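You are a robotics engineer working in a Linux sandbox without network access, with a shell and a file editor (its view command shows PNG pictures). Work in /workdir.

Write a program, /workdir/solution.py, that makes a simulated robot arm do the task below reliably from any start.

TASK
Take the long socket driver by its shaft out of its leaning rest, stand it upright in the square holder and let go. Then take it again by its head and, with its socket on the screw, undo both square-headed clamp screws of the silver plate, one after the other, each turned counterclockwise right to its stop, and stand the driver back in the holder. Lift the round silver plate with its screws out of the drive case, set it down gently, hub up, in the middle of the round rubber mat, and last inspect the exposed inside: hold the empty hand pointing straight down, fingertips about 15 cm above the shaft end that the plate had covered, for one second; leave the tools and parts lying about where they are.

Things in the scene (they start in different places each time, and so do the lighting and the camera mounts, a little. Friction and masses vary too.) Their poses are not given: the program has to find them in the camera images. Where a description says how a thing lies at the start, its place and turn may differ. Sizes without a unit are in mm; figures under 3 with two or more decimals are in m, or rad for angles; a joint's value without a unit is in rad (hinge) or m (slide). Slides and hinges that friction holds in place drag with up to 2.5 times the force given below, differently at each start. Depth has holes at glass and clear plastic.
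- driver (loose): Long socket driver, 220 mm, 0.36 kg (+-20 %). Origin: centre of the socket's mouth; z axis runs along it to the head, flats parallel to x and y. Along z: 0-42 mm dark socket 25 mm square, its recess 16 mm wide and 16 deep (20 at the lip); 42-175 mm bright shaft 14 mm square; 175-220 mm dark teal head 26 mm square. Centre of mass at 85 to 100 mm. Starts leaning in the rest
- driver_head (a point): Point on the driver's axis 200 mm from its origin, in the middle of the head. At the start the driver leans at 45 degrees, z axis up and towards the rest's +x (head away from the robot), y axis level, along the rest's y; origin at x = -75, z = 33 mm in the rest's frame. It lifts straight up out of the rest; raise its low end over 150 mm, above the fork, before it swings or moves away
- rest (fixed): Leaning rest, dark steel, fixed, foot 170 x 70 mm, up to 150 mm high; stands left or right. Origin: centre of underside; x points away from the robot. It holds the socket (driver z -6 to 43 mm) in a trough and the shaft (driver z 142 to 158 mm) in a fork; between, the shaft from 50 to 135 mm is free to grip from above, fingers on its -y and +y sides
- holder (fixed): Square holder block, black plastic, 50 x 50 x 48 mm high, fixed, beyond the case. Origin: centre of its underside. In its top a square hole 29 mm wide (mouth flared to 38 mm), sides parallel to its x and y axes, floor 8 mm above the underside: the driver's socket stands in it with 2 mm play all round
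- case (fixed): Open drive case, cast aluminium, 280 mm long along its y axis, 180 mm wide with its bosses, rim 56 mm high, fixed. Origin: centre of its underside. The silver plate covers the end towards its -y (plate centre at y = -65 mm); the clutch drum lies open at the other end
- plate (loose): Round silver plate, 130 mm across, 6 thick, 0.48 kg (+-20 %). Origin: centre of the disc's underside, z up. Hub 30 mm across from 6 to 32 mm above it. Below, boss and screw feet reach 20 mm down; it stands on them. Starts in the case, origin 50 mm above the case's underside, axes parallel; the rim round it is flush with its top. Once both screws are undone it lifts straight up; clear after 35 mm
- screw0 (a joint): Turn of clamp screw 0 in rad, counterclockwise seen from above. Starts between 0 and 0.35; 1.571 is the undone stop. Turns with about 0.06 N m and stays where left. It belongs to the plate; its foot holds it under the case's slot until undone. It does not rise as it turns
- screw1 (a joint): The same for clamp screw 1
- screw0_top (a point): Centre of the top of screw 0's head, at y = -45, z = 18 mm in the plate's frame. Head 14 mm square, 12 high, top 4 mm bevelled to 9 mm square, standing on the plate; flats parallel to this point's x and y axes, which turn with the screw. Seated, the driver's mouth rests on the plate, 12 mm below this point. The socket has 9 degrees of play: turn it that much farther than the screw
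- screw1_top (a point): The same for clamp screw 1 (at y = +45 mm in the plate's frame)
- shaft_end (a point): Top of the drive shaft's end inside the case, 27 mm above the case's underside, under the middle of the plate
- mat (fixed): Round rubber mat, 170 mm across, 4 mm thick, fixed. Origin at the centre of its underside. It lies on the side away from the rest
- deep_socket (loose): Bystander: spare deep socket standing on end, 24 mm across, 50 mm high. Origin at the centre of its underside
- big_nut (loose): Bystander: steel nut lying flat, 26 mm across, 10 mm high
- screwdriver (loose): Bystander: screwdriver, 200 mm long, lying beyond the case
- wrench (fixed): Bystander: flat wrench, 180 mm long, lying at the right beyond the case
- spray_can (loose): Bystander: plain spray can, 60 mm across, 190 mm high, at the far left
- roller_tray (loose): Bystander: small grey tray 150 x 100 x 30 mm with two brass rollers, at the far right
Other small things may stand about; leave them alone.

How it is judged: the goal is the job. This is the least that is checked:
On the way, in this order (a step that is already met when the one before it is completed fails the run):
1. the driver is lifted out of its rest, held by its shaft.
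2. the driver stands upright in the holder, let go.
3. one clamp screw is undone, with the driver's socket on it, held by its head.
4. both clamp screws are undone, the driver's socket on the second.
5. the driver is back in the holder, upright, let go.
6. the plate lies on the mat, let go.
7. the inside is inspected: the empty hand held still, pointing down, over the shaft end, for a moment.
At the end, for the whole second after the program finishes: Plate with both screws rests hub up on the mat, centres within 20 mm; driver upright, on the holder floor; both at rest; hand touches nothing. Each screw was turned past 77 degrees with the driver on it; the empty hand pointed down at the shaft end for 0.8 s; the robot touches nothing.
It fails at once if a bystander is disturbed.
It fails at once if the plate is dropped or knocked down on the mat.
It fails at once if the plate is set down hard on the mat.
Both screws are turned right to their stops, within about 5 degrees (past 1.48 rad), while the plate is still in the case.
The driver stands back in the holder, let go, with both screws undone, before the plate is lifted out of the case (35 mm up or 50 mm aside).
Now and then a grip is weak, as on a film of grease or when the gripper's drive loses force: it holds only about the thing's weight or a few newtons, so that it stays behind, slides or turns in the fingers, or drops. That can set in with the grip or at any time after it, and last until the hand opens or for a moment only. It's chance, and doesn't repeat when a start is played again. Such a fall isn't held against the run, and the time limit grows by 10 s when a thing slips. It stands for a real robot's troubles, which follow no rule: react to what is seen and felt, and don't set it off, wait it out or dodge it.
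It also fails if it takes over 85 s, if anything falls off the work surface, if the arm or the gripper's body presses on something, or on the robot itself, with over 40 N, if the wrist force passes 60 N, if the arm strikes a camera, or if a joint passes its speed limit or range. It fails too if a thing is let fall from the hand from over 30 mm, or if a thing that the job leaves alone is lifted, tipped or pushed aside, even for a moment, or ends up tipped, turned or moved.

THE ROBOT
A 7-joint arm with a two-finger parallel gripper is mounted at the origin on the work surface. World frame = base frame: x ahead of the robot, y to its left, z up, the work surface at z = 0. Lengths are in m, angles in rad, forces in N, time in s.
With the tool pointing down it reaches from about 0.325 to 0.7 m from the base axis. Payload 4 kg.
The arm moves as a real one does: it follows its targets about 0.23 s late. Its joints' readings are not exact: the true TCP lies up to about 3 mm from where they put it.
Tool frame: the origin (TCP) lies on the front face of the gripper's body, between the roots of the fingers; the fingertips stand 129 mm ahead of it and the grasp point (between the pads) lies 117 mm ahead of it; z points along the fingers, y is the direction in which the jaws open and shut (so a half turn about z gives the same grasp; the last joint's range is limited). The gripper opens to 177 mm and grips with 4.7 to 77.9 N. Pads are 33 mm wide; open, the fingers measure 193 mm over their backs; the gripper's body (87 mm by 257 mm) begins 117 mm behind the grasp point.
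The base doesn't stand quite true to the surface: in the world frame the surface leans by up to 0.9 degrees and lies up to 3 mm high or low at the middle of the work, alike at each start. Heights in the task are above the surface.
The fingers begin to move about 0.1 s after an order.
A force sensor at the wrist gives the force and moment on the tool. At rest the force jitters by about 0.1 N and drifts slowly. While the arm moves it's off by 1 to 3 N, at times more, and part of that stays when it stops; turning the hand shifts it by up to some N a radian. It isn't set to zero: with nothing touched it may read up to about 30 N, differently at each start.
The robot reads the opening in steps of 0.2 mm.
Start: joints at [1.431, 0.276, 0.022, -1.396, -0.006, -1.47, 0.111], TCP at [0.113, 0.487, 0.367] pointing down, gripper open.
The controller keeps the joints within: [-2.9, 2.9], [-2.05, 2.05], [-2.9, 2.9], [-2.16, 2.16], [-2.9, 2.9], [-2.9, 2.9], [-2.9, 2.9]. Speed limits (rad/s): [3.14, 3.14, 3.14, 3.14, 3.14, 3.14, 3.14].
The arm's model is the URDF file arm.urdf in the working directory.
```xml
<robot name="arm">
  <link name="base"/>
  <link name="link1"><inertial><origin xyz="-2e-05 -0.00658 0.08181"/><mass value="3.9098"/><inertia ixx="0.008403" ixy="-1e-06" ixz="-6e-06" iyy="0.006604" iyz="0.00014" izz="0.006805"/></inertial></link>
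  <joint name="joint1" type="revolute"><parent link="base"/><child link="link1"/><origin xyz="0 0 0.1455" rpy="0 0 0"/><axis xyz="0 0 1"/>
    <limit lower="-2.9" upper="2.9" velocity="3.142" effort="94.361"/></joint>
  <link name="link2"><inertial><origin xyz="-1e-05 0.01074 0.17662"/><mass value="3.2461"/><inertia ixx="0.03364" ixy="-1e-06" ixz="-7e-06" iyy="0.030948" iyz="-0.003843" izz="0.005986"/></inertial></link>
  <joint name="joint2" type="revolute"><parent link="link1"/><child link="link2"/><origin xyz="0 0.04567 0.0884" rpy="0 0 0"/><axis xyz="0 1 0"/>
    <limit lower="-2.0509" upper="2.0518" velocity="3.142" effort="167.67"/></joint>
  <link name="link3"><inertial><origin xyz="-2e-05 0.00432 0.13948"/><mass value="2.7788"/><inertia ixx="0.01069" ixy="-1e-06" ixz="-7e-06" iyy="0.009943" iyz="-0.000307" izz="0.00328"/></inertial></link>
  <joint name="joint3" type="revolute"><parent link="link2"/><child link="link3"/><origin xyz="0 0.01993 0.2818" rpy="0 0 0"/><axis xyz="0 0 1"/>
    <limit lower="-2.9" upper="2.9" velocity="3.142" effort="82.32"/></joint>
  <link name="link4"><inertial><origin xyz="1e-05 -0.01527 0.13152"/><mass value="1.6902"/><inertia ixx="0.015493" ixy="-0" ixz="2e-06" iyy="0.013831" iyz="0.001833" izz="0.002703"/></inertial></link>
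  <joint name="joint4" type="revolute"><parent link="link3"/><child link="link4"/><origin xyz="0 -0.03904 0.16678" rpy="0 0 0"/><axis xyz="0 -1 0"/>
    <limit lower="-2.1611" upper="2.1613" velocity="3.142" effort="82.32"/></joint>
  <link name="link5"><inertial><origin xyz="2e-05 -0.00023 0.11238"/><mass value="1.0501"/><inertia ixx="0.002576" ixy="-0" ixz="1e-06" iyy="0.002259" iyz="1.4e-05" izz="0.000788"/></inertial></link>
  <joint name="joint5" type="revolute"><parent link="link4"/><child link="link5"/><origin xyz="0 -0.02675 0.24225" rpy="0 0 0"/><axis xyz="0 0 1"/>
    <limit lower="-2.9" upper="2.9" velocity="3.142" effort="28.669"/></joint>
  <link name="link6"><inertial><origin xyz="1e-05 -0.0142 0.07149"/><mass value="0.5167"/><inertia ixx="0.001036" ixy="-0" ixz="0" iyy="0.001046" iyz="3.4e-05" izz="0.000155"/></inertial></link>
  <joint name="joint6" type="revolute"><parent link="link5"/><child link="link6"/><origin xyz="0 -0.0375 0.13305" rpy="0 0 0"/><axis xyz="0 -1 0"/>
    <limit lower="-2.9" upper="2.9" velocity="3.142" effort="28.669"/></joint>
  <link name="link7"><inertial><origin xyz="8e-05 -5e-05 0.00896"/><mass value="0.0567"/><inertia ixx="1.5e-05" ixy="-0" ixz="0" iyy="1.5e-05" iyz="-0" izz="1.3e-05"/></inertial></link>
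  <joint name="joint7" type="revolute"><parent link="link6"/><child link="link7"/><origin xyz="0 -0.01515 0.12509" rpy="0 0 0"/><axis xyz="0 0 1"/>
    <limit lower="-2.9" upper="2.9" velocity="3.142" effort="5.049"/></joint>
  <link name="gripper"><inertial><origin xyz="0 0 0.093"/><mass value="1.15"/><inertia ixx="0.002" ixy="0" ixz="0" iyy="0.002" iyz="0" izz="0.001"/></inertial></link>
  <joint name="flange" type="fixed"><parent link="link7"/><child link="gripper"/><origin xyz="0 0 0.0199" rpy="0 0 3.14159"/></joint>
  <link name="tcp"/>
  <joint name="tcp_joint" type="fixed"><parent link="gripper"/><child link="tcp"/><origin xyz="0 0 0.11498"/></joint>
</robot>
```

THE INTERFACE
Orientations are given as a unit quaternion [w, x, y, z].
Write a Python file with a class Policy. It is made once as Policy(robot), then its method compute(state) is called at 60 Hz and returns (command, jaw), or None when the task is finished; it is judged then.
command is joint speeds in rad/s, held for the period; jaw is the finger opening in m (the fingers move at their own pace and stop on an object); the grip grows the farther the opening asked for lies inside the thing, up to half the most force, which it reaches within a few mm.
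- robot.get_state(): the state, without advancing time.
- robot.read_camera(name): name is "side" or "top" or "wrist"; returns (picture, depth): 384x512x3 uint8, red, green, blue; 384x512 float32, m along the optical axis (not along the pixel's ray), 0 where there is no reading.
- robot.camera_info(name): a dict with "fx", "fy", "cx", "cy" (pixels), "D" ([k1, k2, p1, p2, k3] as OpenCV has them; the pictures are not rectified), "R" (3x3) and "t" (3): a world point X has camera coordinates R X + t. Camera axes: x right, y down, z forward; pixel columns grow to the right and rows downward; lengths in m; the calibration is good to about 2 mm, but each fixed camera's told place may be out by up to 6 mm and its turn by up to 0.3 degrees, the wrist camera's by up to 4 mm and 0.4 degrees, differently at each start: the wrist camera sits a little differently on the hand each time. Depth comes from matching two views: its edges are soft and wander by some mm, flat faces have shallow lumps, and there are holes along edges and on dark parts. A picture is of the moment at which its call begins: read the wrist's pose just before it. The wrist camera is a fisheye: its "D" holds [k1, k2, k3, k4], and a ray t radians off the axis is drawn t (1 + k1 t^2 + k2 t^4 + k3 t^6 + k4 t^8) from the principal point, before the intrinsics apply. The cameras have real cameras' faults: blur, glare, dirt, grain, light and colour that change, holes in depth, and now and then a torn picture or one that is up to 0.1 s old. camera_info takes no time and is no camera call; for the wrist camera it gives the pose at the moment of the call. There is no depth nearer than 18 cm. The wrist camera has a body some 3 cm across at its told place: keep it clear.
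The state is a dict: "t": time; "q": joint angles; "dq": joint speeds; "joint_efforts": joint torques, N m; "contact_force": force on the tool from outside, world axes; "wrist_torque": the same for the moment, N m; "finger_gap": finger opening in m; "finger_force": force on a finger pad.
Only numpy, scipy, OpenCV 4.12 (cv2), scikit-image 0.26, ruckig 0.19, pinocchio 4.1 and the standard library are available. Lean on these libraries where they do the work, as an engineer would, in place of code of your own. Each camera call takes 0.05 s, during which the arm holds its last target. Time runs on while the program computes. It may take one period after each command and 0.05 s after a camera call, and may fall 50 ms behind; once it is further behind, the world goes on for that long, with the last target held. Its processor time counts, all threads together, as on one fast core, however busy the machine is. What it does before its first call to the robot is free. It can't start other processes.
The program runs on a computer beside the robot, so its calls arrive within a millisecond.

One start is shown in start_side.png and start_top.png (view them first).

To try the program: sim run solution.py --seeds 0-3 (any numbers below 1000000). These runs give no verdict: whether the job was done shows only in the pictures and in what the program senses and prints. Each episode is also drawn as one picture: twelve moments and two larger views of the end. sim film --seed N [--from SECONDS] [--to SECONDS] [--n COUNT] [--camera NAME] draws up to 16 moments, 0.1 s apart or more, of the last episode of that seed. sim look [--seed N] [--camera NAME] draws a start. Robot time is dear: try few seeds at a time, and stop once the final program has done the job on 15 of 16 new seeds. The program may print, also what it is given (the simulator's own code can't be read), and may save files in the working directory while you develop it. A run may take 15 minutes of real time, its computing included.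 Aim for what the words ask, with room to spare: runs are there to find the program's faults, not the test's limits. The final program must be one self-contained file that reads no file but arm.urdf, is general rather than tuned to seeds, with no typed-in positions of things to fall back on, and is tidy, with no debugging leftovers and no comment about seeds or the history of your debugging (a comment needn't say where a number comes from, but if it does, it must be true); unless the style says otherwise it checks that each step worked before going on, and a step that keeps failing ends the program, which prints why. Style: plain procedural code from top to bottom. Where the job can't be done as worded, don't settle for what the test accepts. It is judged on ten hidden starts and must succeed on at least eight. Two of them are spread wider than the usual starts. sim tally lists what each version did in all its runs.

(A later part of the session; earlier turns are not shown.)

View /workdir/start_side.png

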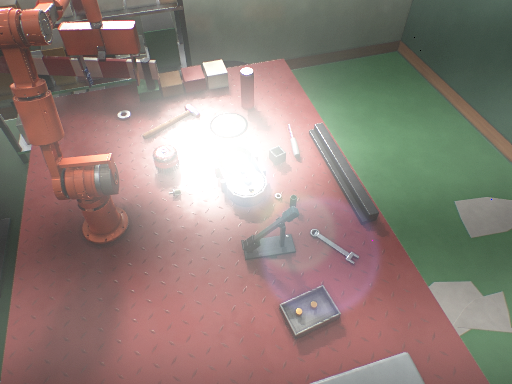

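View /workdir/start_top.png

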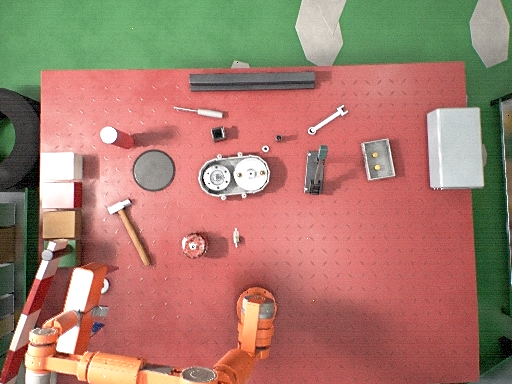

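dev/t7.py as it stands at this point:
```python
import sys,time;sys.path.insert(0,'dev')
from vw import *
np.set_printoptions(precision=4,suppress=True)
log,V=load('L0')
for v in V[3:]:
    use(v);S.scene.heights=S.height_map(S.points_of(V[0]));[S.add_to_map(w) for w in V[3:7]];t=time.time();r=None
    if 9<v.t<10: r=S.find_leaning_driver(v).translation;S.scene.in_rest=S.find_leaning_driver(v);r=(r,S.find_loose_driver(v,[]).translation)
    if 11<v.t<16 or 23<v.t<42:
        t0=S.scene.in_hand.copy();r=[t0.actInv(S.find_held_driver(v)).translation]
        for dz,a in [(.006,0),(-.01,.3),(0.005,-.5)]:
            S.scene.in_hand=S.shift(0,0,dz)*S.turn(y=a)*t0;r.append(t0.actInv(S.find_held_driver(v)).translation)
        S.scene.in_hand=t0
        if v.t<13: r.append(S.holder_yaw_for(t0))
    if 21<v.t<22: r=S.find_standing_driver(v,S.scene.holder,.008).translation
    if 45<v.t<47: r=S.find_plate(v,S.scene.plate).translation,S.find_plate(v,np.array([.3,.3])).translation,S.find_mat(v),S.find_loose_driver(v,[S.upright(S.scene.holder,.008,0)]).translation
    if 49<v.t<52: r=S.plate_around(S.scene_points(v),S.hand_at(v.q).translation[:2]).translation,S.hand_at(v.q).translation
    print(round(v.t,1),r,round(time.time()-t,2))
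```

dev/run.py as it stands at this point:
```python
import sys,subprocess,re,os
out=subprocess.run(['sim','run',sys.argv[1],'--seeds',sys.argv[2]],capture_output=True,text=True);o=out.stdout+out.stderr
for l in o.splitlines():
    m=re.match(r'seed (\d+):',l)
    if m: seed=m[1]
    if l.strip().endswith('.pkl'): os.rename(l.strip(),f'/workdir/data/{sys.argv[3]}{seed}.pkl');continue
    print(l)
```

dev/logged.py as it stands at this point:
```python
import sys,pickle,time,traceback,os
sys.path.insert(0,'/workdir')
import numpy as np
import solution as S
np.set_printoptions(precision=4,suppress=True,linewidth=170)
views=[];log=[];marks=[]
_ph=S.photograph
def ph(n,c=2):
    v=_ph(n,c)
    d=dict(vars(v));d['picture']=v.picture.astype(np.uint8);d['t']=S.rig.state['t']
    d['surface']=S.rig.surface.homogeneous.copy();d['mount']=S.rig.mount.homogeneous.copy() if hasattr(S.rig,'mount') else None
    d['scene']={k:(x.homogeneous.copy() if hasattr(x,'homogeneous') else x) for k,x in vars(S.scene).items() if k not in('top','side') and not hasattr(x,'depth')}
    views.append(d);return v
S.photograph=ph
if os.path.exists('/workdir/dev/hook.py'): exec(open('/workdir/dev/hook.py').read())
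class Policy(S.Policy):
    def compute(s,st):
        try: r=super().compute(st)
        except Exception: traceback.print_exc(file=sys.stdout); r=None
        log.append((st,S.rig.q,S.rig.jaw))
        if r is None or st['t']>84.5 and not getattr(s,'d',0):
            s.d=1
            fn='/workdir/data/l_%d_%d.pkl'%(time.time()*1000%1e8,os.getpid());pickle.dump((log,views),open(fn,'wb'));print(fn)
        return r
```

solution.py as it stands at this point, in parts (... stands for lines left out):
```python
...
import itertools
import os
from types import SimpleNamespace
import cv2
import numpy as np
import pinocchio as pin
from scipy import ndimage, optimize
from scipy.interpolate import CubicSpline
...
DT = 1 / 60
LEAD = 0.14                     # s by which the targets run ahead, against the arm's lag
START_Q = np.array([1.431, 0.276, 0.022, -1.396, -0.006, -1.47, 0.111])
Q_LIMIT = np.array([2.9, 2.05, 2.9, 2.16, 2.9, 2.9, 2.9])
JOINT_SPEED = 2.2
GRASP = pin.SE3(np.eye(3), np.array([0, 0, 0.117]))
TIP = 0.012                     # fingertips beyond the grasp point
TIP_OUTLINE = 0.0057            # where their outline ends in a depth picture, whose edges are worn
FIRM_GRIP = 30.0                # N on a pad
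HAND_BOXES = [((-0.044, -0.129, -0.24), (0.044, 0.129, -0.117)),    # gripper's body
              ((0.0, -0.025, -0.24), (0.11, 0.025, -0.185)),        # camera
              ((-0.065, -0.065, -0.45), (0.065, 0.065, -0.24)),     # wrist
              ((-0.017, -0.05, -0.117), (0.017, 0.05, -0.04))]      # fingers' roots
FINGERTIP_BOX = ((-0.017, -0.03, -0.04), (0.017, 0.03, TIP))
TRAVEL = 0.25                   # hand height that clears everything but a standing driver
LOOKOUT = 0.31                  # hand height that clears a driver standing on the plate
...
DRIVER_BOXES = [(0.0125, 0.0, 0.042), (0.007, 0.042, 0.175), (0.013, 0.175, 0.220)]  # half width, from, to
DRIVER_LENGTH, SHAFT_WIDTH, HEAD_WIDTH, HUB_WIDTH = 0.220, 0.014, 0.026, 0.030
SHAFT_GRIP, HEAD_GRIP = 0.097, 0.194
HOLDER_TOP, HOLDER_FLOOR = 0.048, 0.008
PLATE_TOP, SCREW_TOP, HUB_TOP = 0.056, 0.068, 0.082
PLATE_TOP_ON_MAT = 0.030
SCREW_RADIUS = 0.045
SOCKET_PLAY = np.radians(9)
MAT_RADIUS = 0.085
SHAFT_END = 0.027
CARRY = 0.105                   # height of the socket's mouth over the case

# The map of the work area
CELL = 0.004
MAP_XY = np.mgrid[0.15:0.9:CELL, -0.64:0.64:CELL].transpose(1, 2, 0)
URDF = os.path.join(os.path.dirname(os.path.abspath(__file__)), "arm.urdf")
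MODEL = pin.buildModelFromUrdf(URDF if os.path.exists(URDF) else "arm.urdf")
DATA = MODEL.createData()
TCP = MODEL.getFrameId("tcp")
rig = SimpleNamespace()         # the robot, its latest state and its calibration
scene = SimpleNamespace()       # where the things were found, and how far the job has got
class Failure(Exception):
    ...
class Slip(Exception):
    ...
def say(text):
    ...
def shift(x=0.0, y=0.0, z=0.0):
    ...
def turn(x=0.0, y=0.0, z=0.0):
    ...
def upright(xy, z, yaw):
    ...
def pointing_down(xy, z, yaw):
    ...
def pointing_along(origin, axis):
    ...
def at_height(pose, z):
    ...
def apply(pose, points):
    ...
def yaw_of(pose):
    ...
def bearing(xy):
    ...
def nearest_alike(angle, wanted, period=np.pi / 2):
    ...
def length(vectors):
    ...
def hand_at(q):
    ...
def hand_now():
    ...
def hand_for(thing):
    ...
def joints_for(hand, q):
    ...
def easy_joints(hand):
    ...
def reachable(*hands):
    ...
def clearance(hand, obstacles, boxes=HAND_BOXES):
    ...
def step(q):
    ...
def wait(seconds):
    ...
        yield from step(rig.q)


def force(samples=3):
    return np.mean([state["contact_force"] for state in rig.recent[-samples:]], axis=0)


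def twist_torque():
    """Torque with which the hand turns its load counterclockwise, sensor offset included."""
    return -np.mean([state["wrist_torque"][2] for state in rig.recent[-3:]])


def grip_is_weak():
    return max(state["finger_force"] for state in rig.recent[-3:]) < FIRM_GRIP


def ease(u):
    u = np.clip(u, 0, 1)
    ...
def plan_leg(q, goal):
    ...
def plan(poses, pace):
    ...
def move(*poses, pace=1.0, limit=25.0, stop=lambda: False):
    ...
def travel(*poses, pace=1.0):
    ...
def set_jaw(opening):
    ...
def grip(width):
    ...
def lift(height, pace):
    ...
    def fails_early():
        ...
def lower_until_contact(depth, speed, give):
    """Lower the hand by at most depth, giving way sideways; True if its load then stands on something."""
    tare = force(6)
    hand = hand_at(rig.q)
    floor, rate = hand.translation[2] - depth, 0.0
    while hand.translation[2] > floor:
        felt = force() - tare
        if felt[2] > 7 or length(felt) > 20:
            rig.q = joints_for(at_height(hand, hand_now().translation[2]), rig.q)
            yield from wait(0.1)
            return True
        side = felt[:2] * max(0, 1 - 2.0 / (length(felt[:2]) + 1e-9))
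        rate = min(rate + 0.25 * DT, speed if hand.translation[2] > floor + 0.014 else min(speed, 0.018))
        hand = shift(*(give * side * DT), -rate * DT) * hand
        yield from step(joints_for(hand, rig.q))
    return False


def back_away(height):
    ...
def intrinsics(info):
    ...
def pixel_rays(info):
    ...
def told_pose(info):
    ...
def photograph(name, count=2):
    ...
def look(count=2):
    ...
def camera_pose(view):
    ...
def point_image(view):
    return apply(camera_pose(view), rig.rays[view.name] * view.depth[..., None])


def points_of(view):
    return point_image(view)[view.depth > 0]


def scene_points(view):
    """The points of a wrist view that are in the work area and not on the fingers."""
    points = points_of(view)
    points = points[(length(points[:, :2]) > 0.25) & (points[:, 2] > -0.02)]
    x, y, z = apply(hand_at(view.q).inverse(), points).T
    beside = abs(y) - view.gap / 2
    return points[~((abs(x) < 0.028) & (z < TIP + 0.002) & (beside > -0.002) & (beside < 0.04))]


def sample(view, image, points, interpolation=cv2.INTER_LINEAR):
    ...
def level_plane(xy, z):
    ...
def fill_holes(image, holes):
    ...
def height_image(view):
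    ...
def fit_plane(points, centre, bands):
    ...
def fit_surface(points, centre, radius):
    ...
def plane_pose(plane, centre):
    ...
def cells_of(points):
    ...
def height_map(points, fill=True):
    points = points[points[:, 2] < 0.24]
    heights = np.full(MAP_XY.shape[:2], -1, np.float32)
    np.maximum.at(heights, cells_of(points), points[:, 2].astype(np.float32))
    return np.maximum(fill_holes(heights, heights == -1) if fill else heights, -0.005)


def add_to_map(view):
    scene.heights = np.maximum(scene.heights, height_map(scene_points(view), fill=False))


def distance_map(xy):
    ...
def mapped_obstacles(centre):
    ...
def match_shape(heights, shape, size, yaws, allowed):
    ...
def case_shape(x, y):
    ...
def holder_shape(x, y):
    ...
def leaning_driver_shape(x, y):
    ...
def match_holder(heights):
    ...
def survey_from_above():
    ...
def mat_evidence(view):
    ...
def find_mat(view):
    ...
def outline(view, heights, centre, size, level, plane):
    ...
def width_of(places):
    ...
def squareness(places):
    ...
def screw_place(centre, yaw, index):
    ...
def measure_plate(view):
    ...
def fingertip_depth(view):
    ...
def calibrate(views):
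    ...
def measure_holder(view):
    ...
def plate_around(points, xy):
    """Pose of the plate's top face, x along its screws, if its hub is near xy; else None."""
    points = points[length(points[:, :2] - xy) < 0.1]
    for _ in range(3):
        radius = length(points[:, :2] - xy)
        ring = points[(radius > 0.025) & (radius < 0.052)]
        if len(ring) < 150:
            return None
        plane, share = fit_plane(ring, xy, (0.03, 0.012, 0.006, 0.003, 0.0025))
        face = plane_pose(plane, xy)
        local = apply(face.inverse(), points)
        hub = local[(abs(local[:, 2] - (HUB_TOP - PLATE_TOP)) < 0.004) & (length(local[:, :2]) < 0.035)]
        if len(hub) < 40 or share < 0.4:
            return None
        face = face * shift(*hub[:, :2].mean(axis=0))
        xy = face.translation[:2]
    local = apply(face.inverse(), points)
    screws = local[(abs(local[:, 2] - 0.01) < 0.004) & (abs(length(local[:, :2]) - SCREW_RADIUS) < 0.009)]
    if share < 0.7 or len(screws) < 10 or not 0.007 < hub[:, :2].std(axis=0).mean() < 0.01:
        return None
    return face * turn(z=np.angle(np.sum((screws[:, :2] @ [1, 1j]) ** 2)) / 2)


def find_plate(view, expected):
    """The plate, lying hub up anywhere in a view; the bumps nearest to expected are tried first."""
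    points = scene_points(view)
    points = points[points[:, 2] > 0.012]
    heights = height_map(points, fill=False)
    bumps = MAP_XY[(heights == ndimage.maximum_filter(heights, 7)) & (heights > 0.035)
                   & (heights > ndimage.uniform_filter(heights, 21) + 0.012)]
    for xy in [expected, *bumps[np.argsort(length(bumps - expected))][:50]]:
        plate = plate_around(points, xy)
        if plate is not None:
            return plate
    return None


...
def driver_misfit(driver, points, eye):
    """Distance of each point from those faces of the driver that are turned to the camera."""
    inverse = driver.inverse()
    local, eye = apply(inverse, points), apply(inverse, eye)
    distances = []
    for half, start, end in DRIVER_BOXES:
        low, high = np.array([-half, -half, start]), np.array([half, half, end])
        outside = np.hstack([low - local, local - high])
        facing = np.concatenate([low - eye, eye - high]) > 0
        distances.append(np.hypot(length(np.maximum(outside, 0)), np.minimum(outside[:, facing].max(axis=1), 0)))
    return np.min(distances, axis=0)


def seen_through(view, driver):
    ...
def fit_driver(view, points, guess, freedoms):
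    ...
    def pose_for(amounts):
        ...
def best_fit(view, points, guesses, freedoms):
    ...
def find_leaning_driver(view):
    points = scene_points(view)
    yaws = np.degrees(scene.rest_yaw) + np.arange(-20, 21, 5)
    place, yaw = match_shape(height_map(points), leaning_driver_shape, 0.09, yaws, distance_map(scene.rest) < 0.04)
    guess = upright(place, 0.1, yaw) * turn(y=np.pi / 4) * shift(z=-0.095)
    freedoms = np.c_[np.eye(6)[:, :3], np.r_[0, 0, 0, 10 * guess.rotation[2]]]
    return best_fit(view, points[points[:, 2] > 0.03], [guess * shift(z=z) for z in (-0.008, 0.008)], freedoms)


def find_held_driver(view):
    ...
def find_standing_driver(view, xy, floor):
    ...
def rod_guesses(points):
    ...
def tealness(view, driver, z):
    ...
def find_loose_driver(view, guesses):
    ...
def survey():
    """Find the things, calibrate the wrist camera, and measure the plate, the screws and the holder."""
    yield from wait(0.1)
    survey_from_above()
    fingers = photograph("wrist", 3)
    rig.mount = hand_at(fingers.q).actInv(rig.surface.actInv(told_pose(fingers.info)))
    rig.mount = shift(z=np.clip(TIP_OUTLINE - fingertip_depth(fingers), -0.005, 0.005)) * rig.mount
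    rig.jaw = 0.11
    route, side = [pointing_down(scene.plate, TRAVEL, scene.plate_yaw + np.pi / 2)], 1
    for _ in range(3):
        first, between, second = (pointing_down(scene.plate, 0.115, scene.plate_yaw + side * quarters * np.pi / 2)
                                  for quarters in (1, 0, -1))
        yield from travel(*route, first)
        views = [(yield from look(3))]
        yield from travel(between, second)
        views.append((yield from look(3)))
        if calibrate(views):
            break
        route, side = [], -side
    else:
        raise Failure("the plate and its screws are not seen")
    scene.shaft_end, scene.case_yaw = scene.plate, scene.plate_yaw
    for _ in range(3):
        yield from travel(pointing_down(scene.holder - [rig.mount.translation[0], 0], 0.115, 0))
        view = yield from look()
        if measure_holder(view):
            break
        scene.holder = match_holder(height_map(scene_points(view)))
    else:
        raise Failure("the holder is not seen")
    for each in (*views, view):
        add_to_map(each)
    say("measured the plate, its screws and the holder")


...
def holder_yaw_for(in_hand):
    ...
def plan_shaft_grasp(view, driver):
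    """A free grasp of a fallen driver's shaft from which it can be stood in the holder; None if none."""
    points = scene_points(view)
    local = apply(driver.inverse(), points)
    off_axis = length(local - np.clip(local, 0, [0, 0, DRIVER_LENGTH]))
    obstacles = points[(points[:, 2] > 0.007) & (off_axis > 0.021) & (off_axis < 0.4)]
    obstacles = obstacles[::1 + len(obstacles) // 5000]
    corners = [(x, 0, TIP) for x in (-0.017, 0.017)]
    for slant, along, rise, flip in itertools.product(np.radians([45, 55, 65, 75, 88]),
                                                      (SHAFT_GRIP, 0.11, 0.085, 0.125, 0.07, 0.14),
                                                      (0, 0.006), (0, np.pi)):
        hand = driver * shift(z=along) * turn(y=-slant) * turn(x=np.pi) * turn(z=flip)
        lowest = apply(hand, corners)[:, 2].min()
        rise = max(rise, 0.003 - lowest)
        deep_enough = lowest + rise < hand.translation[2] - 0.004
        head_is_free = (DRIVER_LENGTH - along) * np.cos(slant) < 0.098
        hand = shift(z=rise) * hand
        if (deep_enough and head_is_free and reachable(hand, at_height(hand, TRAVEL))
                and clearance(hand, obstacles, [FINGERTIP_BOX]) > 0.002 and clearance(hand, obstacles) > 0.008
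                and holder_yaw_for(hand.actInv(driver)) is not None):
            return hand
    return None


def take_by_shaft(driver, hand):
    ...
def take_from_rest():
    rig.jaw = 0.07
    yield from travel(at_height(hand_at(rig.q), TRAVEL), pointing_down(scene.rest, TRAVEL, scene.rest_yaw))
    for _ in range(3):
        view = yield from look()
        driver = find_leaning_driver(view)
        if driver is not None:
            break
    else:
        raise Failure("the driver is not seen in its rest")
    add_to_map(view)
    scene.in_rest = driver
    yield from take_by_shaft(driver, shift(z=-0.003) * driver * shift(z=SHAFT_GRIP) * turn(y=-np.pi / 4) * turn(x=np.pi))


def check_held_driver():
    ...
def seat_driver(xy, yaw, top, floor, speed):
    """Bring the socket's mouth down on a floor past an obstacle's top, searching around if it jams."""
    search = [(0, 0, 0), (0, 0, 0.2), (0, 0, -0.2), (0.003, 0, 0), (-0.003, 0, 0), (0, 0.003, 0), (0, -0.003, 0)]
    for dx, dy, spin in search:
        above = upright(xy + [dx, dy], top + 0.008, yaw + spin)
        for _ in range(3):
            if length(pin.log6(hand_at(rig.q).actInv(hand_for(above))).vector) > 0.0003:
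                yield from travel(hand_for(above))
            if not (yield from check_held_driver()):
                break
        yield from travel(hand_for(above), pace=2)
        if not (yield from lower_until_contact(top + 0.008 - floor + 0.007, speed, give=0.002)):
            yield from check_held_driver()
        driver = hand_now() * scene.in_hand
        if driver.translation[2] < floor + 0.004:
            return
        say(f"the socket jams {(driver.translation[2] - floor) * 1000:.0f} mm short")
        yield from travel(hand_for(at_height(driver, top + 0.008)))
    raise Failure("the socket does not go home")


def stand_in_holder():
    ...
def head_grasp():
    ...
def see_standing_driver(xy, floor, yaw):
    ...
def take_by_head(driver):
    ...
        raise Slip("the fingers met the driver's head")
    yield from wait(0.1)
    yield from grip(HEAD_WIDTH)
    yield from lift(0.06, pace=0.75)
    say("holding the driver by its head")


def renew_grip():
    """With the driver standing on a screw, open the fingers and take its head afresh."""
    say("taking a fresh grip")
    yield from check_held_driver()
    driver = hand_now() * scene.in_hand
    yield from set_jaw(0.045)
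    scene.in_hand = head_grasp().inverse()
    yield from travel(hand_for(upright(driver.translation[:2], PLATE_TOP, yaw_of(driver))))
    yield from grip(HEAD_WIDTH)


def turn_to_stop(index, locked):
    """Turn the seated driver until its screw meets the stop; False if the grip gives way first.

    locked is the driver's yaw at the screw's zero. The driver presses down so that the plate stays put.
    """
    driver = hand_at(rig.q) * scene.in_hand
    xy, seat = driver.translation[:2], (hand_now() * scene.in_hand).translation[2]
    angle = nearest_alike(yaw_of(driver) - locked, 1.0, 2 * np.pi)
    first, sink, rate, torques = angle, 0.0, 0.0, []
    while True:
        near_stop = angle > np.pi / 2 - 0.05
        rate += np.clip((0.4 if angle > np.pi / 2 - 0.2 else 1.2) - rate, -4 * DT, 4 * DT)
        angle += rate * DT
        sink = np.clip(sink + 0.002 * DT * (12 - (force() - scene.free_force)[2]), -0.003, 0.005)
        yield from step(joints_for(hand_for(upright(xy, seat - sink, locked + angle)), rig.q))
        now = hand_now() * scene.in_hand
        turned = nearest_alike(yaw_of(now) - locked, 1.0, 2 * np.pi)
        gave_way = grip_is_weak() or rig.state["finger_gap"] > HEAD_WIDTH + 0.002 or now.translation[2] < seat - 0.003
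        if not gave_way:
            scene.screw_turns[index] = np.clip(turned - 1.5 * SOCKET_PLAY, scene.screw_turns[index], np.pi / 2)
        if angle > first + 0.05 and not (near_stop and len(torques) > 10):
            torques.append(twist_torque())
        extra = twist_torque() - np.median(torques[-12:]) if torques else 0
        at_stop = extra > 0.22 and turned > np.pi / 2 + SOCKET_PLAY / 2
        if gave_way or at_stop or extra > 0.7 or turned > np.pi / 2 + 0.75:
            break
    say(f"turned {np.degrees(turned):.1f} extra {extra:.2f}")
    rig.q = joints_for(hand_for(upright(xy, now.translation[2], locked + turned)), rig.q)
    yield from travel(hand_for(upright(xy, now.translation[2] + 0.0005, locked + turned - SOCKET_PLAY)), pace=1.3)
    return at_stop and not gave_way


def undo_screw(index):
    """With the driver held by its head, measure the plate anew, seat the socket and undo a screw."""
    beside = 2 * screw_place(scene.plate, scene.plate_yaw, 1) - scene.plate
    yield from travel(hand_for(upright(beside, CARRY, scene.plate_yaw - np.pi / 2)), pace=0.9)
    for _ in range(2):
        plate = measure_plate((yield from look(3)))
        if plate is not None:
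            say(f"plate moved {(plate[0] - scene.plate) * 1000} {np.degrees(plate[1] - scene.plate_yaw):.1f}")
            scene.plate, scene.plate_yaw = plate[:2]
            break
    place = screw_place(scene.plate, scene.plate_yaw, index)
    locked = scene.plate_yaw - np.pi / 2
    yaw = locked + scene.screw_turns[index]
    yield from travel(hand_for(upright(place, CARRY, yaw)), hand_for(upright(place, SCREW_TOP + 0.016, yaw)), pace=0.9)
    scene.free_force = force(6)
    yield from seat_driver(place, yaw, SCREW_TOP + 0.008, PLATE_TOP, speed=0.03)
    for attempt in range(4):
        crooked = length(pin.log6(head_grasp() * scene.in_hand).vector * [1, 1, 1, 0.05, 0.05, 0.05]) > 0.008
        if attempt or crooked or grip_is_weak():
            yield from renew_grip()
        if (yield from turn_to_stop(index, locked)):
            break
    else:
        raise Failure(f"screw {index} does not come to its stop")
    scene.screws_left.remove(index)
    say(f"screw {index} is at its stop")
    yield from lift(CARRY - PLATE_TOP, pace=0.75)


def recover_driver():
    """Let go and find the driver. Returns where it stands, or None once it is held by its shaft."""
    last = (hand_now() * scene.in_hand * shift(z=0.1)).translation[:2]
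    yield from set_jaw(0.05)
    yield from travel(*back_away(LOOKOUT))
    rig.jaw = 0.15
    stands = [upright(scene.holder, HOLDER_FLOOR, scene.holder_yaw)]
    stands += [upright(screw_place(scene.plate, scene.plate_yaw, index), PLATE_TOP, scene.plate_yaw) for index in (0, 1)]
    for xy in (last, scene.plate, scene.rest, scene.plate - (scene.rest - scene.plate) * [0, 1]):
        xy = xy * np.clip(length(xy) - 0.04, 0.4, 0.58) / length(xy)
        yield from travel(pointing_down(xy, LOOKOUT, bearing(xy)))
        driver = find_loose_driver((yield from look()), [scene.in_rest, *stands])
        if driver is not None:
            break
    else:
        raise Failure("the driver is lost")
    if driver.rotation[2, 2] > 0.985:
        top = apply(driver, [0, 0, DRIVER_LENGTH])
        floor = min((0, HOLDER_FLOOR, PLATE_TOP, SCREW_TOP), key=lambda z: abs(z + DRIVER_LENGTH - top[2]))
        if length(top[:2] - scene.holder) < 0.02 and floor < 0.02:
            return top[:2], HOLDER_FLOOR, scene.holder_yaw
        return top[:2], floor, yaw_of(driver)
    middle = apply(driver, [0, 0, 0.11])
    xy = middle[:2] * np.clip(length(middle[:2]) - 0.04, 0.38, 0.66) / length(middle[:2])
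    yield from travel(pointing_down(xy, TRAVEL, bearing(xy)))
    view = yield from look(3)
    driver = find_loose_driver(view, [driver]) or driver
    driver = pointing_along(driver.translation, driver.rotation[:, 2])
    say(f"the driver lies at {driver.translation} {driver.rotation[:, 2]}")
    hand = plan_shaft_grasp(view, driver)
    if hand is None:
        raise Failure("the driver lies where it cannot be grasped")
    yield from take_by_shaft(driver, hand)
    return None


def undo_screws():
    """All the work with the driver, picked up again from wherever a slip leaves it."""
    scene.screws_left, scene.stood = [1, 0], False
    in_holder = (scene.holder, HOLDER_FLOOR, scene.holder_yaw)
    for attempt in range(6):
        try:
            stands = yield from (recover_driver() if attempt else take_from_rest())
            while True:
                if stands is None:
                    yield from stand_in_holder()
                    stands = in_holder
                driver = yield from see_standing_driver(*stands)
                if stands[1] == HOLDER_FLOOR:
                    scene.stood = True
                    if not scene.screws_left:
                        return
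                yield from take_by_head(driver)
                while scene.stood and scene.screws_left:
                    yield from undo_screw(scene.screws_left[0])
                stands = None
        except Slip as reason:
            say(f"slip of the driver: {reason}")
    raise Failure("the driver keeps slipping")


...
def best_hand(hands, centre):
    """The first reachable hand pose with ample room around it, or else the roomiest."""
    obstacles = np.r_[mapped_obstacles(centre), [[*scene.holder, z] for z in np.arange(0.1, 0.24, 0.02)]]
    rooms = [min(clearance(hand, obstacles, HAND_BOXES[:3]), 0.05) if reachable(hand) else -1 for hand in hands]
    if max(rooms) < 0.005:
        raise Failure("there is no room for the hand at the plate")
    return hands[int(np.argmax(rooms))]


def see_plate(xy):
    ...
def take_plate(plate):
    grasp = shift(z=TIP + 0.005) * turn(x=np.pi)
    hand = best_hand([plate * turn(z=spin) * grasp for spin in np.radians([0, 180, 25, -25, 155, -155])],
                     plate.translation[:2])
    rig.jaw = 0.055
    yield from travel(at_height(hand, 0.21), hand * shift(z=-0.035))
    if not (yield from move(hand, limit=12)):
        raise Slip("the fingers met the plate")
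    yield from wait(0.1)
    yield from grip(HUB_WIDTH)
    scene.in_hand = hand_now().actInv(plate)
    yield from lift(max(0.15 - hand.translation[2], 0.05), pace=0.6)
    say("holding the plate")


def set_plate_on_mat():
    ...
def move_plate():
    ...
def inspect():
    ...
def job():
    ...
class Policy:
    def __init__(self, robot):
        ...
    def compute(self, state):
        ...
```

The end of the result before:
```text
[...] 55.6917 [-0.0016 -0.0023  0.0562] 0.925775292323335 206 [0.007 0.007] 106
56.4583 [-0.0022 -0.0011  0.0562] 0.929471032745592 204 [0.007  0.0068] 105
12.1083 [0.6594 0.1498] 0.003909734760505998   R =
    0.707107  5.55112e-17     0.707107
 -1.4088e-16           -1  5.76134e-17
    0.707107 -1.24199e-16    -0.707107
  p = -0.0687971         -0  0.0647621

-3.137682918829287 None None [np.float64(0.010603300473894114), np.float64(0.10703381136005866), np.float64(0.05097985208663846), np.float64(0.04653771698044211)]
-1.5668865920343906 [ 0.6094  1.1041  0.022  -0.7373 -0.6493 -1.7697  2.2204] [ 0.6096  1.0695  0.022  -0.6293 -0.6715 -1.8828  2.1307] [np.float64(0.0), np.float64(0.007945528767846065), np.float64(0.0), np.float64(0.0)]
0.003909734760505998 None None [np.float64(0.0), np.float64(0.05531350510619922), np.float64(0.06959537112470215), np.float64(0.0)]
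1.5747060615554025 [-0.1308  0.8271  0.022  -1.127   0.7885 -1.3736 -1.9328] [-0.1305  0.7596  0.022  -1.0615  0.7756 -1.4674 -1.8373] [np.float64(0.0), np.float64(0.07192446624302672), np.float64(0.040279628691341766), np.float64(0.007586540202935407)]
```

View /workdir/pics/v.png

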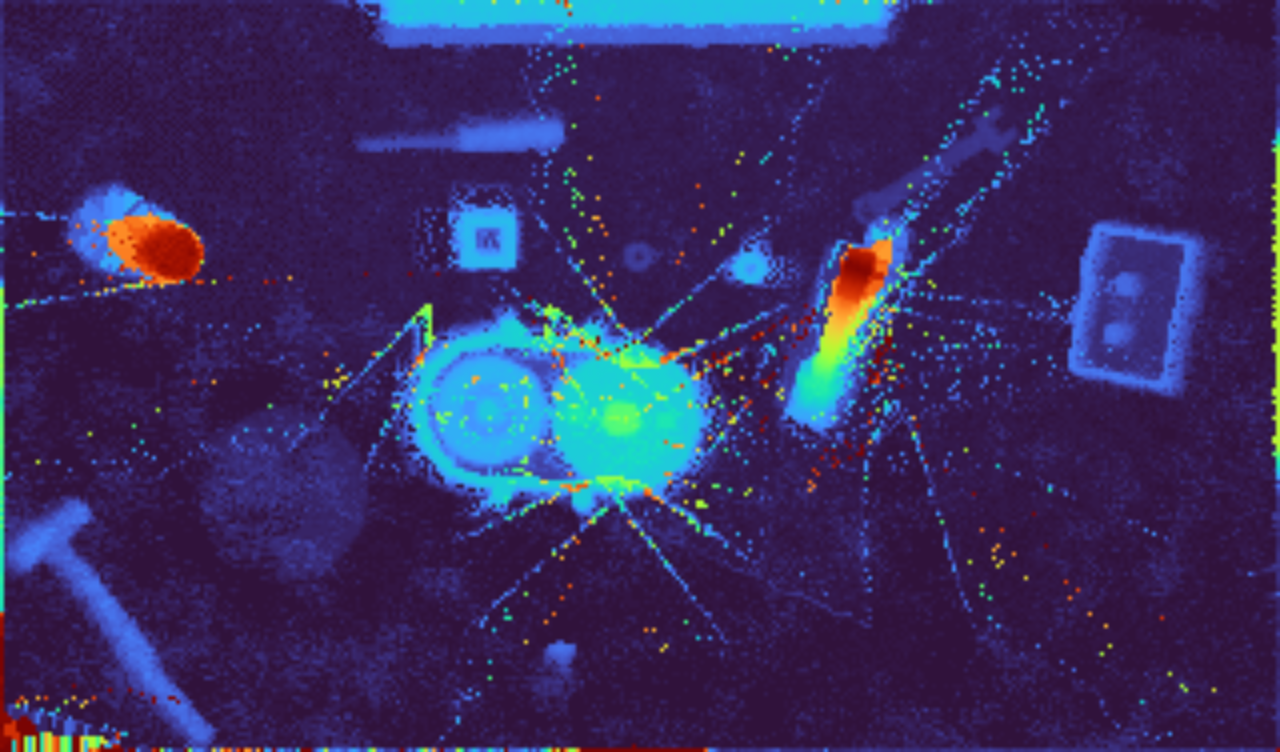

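```bash
cd /workdir; cat > dev/ed.py <<'E'
def edit(pairs):
    s=open('/workdir/solution.py').read()
    for a,b in pairs:
        if isinstance(a,tuple):
            i=s.index(a[0]);j=s.index(a[1],i);s=s[:i]+b+s[j:]
        else:
            assert s.count(a)==1,(s.count(a),a);s=s.replace(a,b)
    open('/workdir/solution.py','w').write(s)
E
cat > /tmp/e.py <<'E'
import sys;sys.path.insert(0,'/workdir/dev')
from ed import edit
edit([
("FIRM_GRIP = 30.0 ","FIRM_GRIP = 35.0 "),
(("def scene_points(view):","    points = points[(length(points[:, :2]) > 0.25)"),'''def scene_points(view, steepest=np.inf):
    """The points of a wrist view in the work area, without the fingers and edges deeper than steepest."""
    window = np.ones((3, 3), np.uint8)
    relief = cv2.dilate(view.depth, window) - cv2.erode(np.where(view.depth > 0, view.depth, 9), window)
    points = point_image(view)[(view.depth > 0) & (relief < steepest)]
'''),
("    points = points[points[:, 2] < 0.24]\n","    inside = np.all((points[:, :2] >= MAP_XY[0, 0]) & (points[:, :2] <= MAP_XY[-1, -1]), axis=1)\n    points = points[inside & (points[:, 2] < 0.24)]\n"),
("height_map(scene_points(view), fill=False))","height_map(scene_points(view, 0.02), fill=False))"),
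("not 0.007 < hub[:, :2].std(axis=0).mean() < 0.01","not 0.005 < hub[:, :2].std(axis=0).mean() < 0.01"),
("    points = scene_points(view)\n    points = points[points[:, 2] > 0.012]","    points = scene_points(view, 0.03)\n    points = points[points[:, 2] > 0.012]"),
("outside[:, facing].max(axis=1)","outside[:, facing].max(axis=1, initial=-1)"),
("    points = scene_points(view)\n    points = points[(points[:, 2] > 0.006)","    points = scene_points(view, 0.04)\n    points = points[(points[:, 2] > 0.006)"),
("    points = scene_points(view)\n    local = apply(driver.inverse(), points)","    points = scene_points(view, 0.025)\n    local = apply(driver.inverse(), points)"),
('''    """A free grasp of a fallen driver's shaft from which it can be stood in the holder; None if none."""
''','''    """A free grasp of a lying driver's shaft from which it can be stood in the holder; None if none."""
    in_rest = apply(scene.in_rest.inverse() * driver, [[0, 0, 0], [0, 0, DRIVER_LENGTH]])
    if length(in_rest[:, :2]).max() < 0.012:
        return shift(z=-0.003) * driver * shift(z=SHAFT_GRIP) * turn(y=-np.pi / 4) * turn(x=np.pi)
'''),
("take_by_shaft(driver, shift(z=-0.003) * driver * shift(z=SHAFT_GRIP) * turn(y=-np.pi / 4) * turn(x=np.pi))","take_by_shaft(driver, plan_shaft_grasp(view, driver))"),
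(("def twist_torque():","def grip_is_weak"),'''def twist_torque():
    """Torque with which the last joint turns the hand counterclockwise, its own friction included."""
    return -np.mean([state["joint_efforts"][6] for state in rig.recent[-3:]])


'''),
(("def turn_to_stop(","def recover_driver"),'''def turn_to_stop(index, locked):
    """Turn the seated driver until the torque steps up at its screw's stop; False if it does not.

    locked is the driver's yaw at the screw's zero. The plate is loose and would turn along beyond
    the stop, so the driver presses it down and creeps through the last degrees.
    """
    driver = hand_at(rig.q) * scene.in_hand
    xy, seat = driver.translation[:2], (hand_now() * scene.in_hand).translation[2]
    angle = nearest_alike(yaw_of(driver) - locked, 1.0, 2 * np.pi)
    sink, rate, torques = 0.0, 0.0, []
    while True:
        rate += np.clip((0.25 if angle > np.pi / 2 - 0.06 else 1.2) - rate, -4 * DT, 4 * DT)
        angle += rate * DT
        sink = np.clip(sink + 0.0012 * DT * (PRESS - (force() - scene.free_force)[2]), -0.003, 0.005)
        yield from step(joints_for(hand_for(upright(xy, seat - sink, locked + angle)), rig.q))
        now = hand_now() * scene.in_hand
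        turned = nearest_alike(yaw_of(now) - locked, 1.0, 2 * np.pi)
        if grip_is_weak() or rig.state["finger_gap"] > HEAD_WIDTH + 0.002 or now.translation[2] < seat - 0.003:
            at_stop = False
            break
        scene.screw_turns[index] = np.clip(turned - LOADED_PLAY, scene.screw_turns[index], np.pi / 2)
        torques.append(twist_torque())
        extra = torques[-1] - np.median(torques[-30:])
        at_stop = extra > 0.045 and turned > np.pi / 2 + LOADED_PLAY - 0.06
        if at_stop or extra > 0.7 or turned > np.pi / 2 + LOADED_PLAY + 0.16:
            break
    say(f"turned {np.degrees(turned):.1f} extra {extra:.2f}")
    rig.q = joints_for(hand_for(upright(xy, now.translation[2], locked + turned)), rig.q)
    yield from travel(hand_for(upright(xy, now.translation[2] + 0.0005, locked + turned - LOADED_PLAY)), pace=1.3)
    return at_stop


def undo_screw(index):
    """With the driver held by its head, measure the plate anew, seat the socket and turn a screw."""
    beside = 2 * screw_place(scene.plate, scene.plate_yaw, 1) - scene.plate
    yield from travel(hand_for(upright(beside, CARRY, scene.plate_yaw - np.pi / 2)), pace=0.9)
    for _ in range(2):
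        plate = measure_plate((yield from look(3)))
        if plate is not None:
            say(f"plate moved {(plate[0] - scene.plate) * 1000} {np.degrees(plate[1] - scene.plate_yaw):.1f}")
            scene.plate, scene.plate_yaw = plate[:2]
            break
    place = screw_place(scene.plate, scene.plate_yaw, index)
    locked = scene.plate_yaw - np.pi / 2
    yaw = locked + scene.screw_turns[index]
    yield from travel(hand_for(upright(place, CARRY, yaw)), hand_for(upright(place, SCREW_TOP + 0.012, yaw)), pace=0.9)
    yield from seat_driver(place, yaw, SCREW_TOP + 0.004, PLATE_TOP, speed=0.03)
    at_stop = False
    for _ in range(3):
        if not holds_head_well():
            yield from renew_grip()
        at_stop = yield from turn_to_stop(index, locked)
        if at_stop or holds_head_well():
            break
    if at_stop:
        scene.screws_left.remove(index)
        say(f"screw {index} is at its stop")
    else:
        scene.stops_missed += 1
        say(f"the stop of screw {index} was not felt")
        if scene.stops_missed > 2:
            raise Failure(f"screw {index} does not come to its stop")
    yield from lift(CARRY - PLATE_TOP, pace=0.75)


'''),
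("def renew_grip():",'''def holds_head_well():
    """Whether the grip is firm and the driver, seated on a screw, sits straight in the fingers."""
    off = head_grasp() * scene.in_hand
    return (not grip_is_weak() and length(apply(off, [0, 0, HEAD_GRIP]) - [0, 0, HEAD_GRIP]) < 0.006
            and length(pin.log3(off.rotation)) < 0.12
            and (hand_now() * scene.in_hand).translation[2] > PLATE_TOP - 0.004)


def renew_grip():'''),
("    tare = force(6)\n    hand = hand_at(rig.q)","    tare = rig.free_force = force(6)\n    hand = hand_at(rig.q)"),
("scene.free_force)[2]","rig.free_force)[2]"),
("SOCKET_PLAY = np.radians(9)\n","LOADED_PLAY = np.radians(15)    # the socket's 9 degrees of play, and the give of socket and pads\nPRESS = 14.0                    # N on the plate while a screw is turned\n"),
("scene.screws_left, scene.stood = [1, 0], False","scene.screws_left, scene.stops_missed, scene.stood = [1, 0], 0, False"),
("HAND_BOXES[:3]), 0.05)","HAND_BOXES[:3]), 0.035)"),
('''    yield from lift(max(0.15''','''    if length(plate.translation - np.r_[scene.shaft_end, PLATE_TOP]) < 0.008:
        square = nearest_alike(scene.case_yaw + np.pi / 2, yaw_of(plate), np.pi)
        yield from move(hand_for(upright(scene.shaft_end, plate.translation[2] + 0.001, square)), limit=15)
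    yield from lift(max(0.15'''),
("        yield from travel(hand_for(above), pace=2)\n",""),
("""        for _ in range(3):
            if length(pin.log6(hand_at(rig.q).actInv(hand_for(above))).vector) > 0.0003:
                yield from travel(hand_for(above))
            if not (yield from check_held_driver()):
                break
""","""        for _ in range(3):
            if length(pin.log6(hand_at(rig.q).actInv(hand_for(above))).vector) > 0.0003:
                yield from travel(hand_for(above))
            if not (yield from check_held_driver()):
                break
        yield from travel(hand_for(above), pace=2)
"""),
])
E
python /tmp/e.py; python dev/t7.py;  python dev/run.py dev/logged.py 1,2,3,6 L
```

```text
3.0 None 0.0
5.7 None 0.0
7.5 None 0.0
9.3 (array([0.423 , 0.2364, 0.0314]), array([0.4228, 0.2364, 0.0315])) 0.41
12.0 [array([-0.0003, -0.    ,  0.0005]), array([-0.0003, -0.0001,  0.0004]), array([-0.0003, -0.0001,  0.0005]), array([-0.0003, -0.0001,  0.0005]), np.float64(1.5574775261849938)] 1.12
15.1 [array([-0.0005,  0.    , -0.0001]), array([-0.0003, -0.0001,  0.0002]), array([-0.0004, -0.0001,  0.0001]), array([-0.0003,  0.    ,  0.0001])] 1.02
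21.8 [0.6998 0.1112 0.008 ] 0.04
23.8 [array([-0.0011, -0.    ,  0.0009]), array([-0.0012,  0.    ,  0.0009]), array([-0.0012,  0.    ,  0.0009]), array([-0.0012,  0.    ,  0.0009])] 1.16
26.1 [array([-0.0008, -0.    ,  0.001 ]), array([-0.0008, -0.    ,  0.001 ]), array([-0.0008, -0.    ,  0.001 ]), array([-0.0008, -0.    ,  0.001 ])] 1.18
33.5 [array([-0.0011, -0.    ,  0.001 ]), array([-0.0011, -0.    ,  0.001 ]), array([-0.0012,  0.    ,  0.001 ]), array([-0.0011, -0.    ,  0.001 ])] 1.17
41.0 [array([-0.0008, -0.    ,  0.0009]), array([-0.0008, -0.    ,  0.0009]), array([-0.0008, -0.    ,  0.0009]), array([-0.0008,  0.    ,  0.0009])] 1.17
46.0 (array([ 0.5183, -0.0219,  0.0565]), array([ 0.5183, -0.0219,  0.0565]), array([ 0.4239, -0.2995]), array([0.6998, 0.1006, 0.0081])) 0.27
49.5 (array([ 0.5202, -0.0217,  0.1335]), array([ 0.5198, -0.0232,  0.1491])) 0.02
51.5 (array([ 0.4258, -0.2974,  0.0386]), array([ 0.4255, -0.2988,  0.0542])) 0.03
55.3 None 0.0
seed 1: ran (59.26 s, 0.46 s of it while the program computed)
  peaks (forces smoothed over 0.04 s; joint_speed as a share of its limit): {'wrist_N': 15.68, 'joint_speed': 0.73}
  printed:
      7.5 s  measured the plate, its screws and the holder
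     12.4 s  holding the driver by its shaft
     18.6 s  stood the driver in the holder
     22.8 s  holding the driver by its head
     24.5 s  plate moved [-1.3784  0.9748] 0.2
     29.4 s  turned 106.5 extra 0.05
     29.7 s  screw 1 is at its stop
     32.4 s  plate moved [0.0996 0.2261] 0.2
     37.7 s  turned 105.2 extra 0.05
     38.0 s  screw 0 is at its stop
     42.8 s  stood the driver in the holder
     49.6 s  holding the plate
     51.5 s  plate in hand [-0.0012 -0.0009 -0.0002  0.0028 -0.0005  0.0005]
     53.2 s  mat: met True at 1.1
     53.7 s  set the plate down
     54.9 s  plate at [ 0.5505 -0.3578  0.0315] mat [ 0.5495 -0.3584]
     57.9 s  inspected the inside of the case
seed 2: ran (59.08 s, 0.42 s of it while the program computed)
  peaks (forces smoothed over 0.04 s; joint_speed as a share of its limit): {'wrist_N': 12.17, 'joint_speed': 0.72}
  printed:
      7.2 s  measured the plate, its screws and the holder
     12.1 s  holding the driver by its shaft
     17.1 s  stood the driver in the holder
     21.7 s  holding the driver by its head
     23.8 s  plate moved [-1.4663  0.5398] 0.4
     29.0 s  turned 107.9 extra 0.05
     29.3 s  screw 1 is at its stop
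     32.0 s  plate moved [-0.0334 -0.0823] -0.3
     37.3 s  turned 107.1 extra 0.05
     37.6 s  screw 0 is at its stop
     42.5 s  stood the driver in the holder
     49.5 s  holding the plate
     51.4 s  plate in hand [-0.0024  0.0009 -0.      0.0001 -0.001  -0.0006]
     53.1 s  mat: met True at 1.0
     53.5 s  set the plate down
     54.8 s  plate at [ 0.5583 -0.2526  0.031 ] mat [ 0.558  -0.2546]
     57.7 s  inspected the inside of the case
seed 3: ran (61.17 s, 0.37 s of it while the program computed)
  peaks (forces smoothed over 0.04 s; joint_speed as a share of its limit): {'wrist_N': 13.24, 'joint_speed': 0.71}
  printed:
      7.2 s  measured the plate, its screws and the holder
     12.5 s  holding the driver by its shaft
     19.5 s  stood the driver in the holder
     24.1 s  holding the driver by its head
     26.2 s  plate moved [-0.991   0.2263] 0.0
     31.1 s  turned 107.1 extra 0.05
     31.4 s  screw 1 is at its stop
     34.1 s  plate moved [ 0.3636 -0.1021] -0.2
     39.6 s  turned 108.5 extra 0.05
     39.9 s  screw 0 is at its stop
     44.8 s  stood the driver in the holder
     50.9 s  holding the plate
     53.1 s  plate in hand [-0.0015  0.0009 -0.0001  0.0051  0.0011  0.0023]
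     55.0 s  mat: met True at -1.6
     55.4 s  set the plate down
     56.6 s  plate at [0.4478 0.353  0.0284] mat [0.449 0.353]
     59.8 s  inspected the inside of the case
seed 6: ran (59.68 s, 0.42 s of it while the program computed)
  peaks (forces smoothed over 0.04 s; joint_speed as a share of its limit): {'wrist_N': 13.24, 'joint_speed': 0.72}
  printed:
      7.1 s  measured the plate, its screws and the holder
     12.1 s  holding the driver by its shaft
     18.1 s  stood the driver in the holder
     22.5 s  holding the driver by its head
     24.3 s  plate moved [-1.1272  0.6441] 0.2
     29.2 s  turned 105.6 extra 0.05
     29.6 s  screw 1 is at its stop
     32.2 s  plate moved [-0.0424 -0.2537] 0.1
     37.5 s  turned 107.2 extra 0.05
     37.9 s  screw 0 is at its stop
     42.8 s  stood the driver in the holder
     49.6 s  holding the plate
     51.7 s  plate in hand [ 0.0013  0.0011 -0.0009  0.0013 -0.0006  0.0027]
     53.6 s  mat: met True at -1.5
     54.0 s  set the plate down
     55.2 s  plate at [0.4026 0.3534 0.0297] mat [0.404 0.354]
     58.3 s  inspected the inside of the case
seed 1 drawn, picture: /workdir/pics/film_28_1.png
seed 2 drawn, picture: /workdir/pics/film_28_2.png
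seed 3 drawn, picture: /workdir/pics/film_28_3.png
seed 6 drawn, picture: /workdir/pics/film_28_6.png
4 run
```

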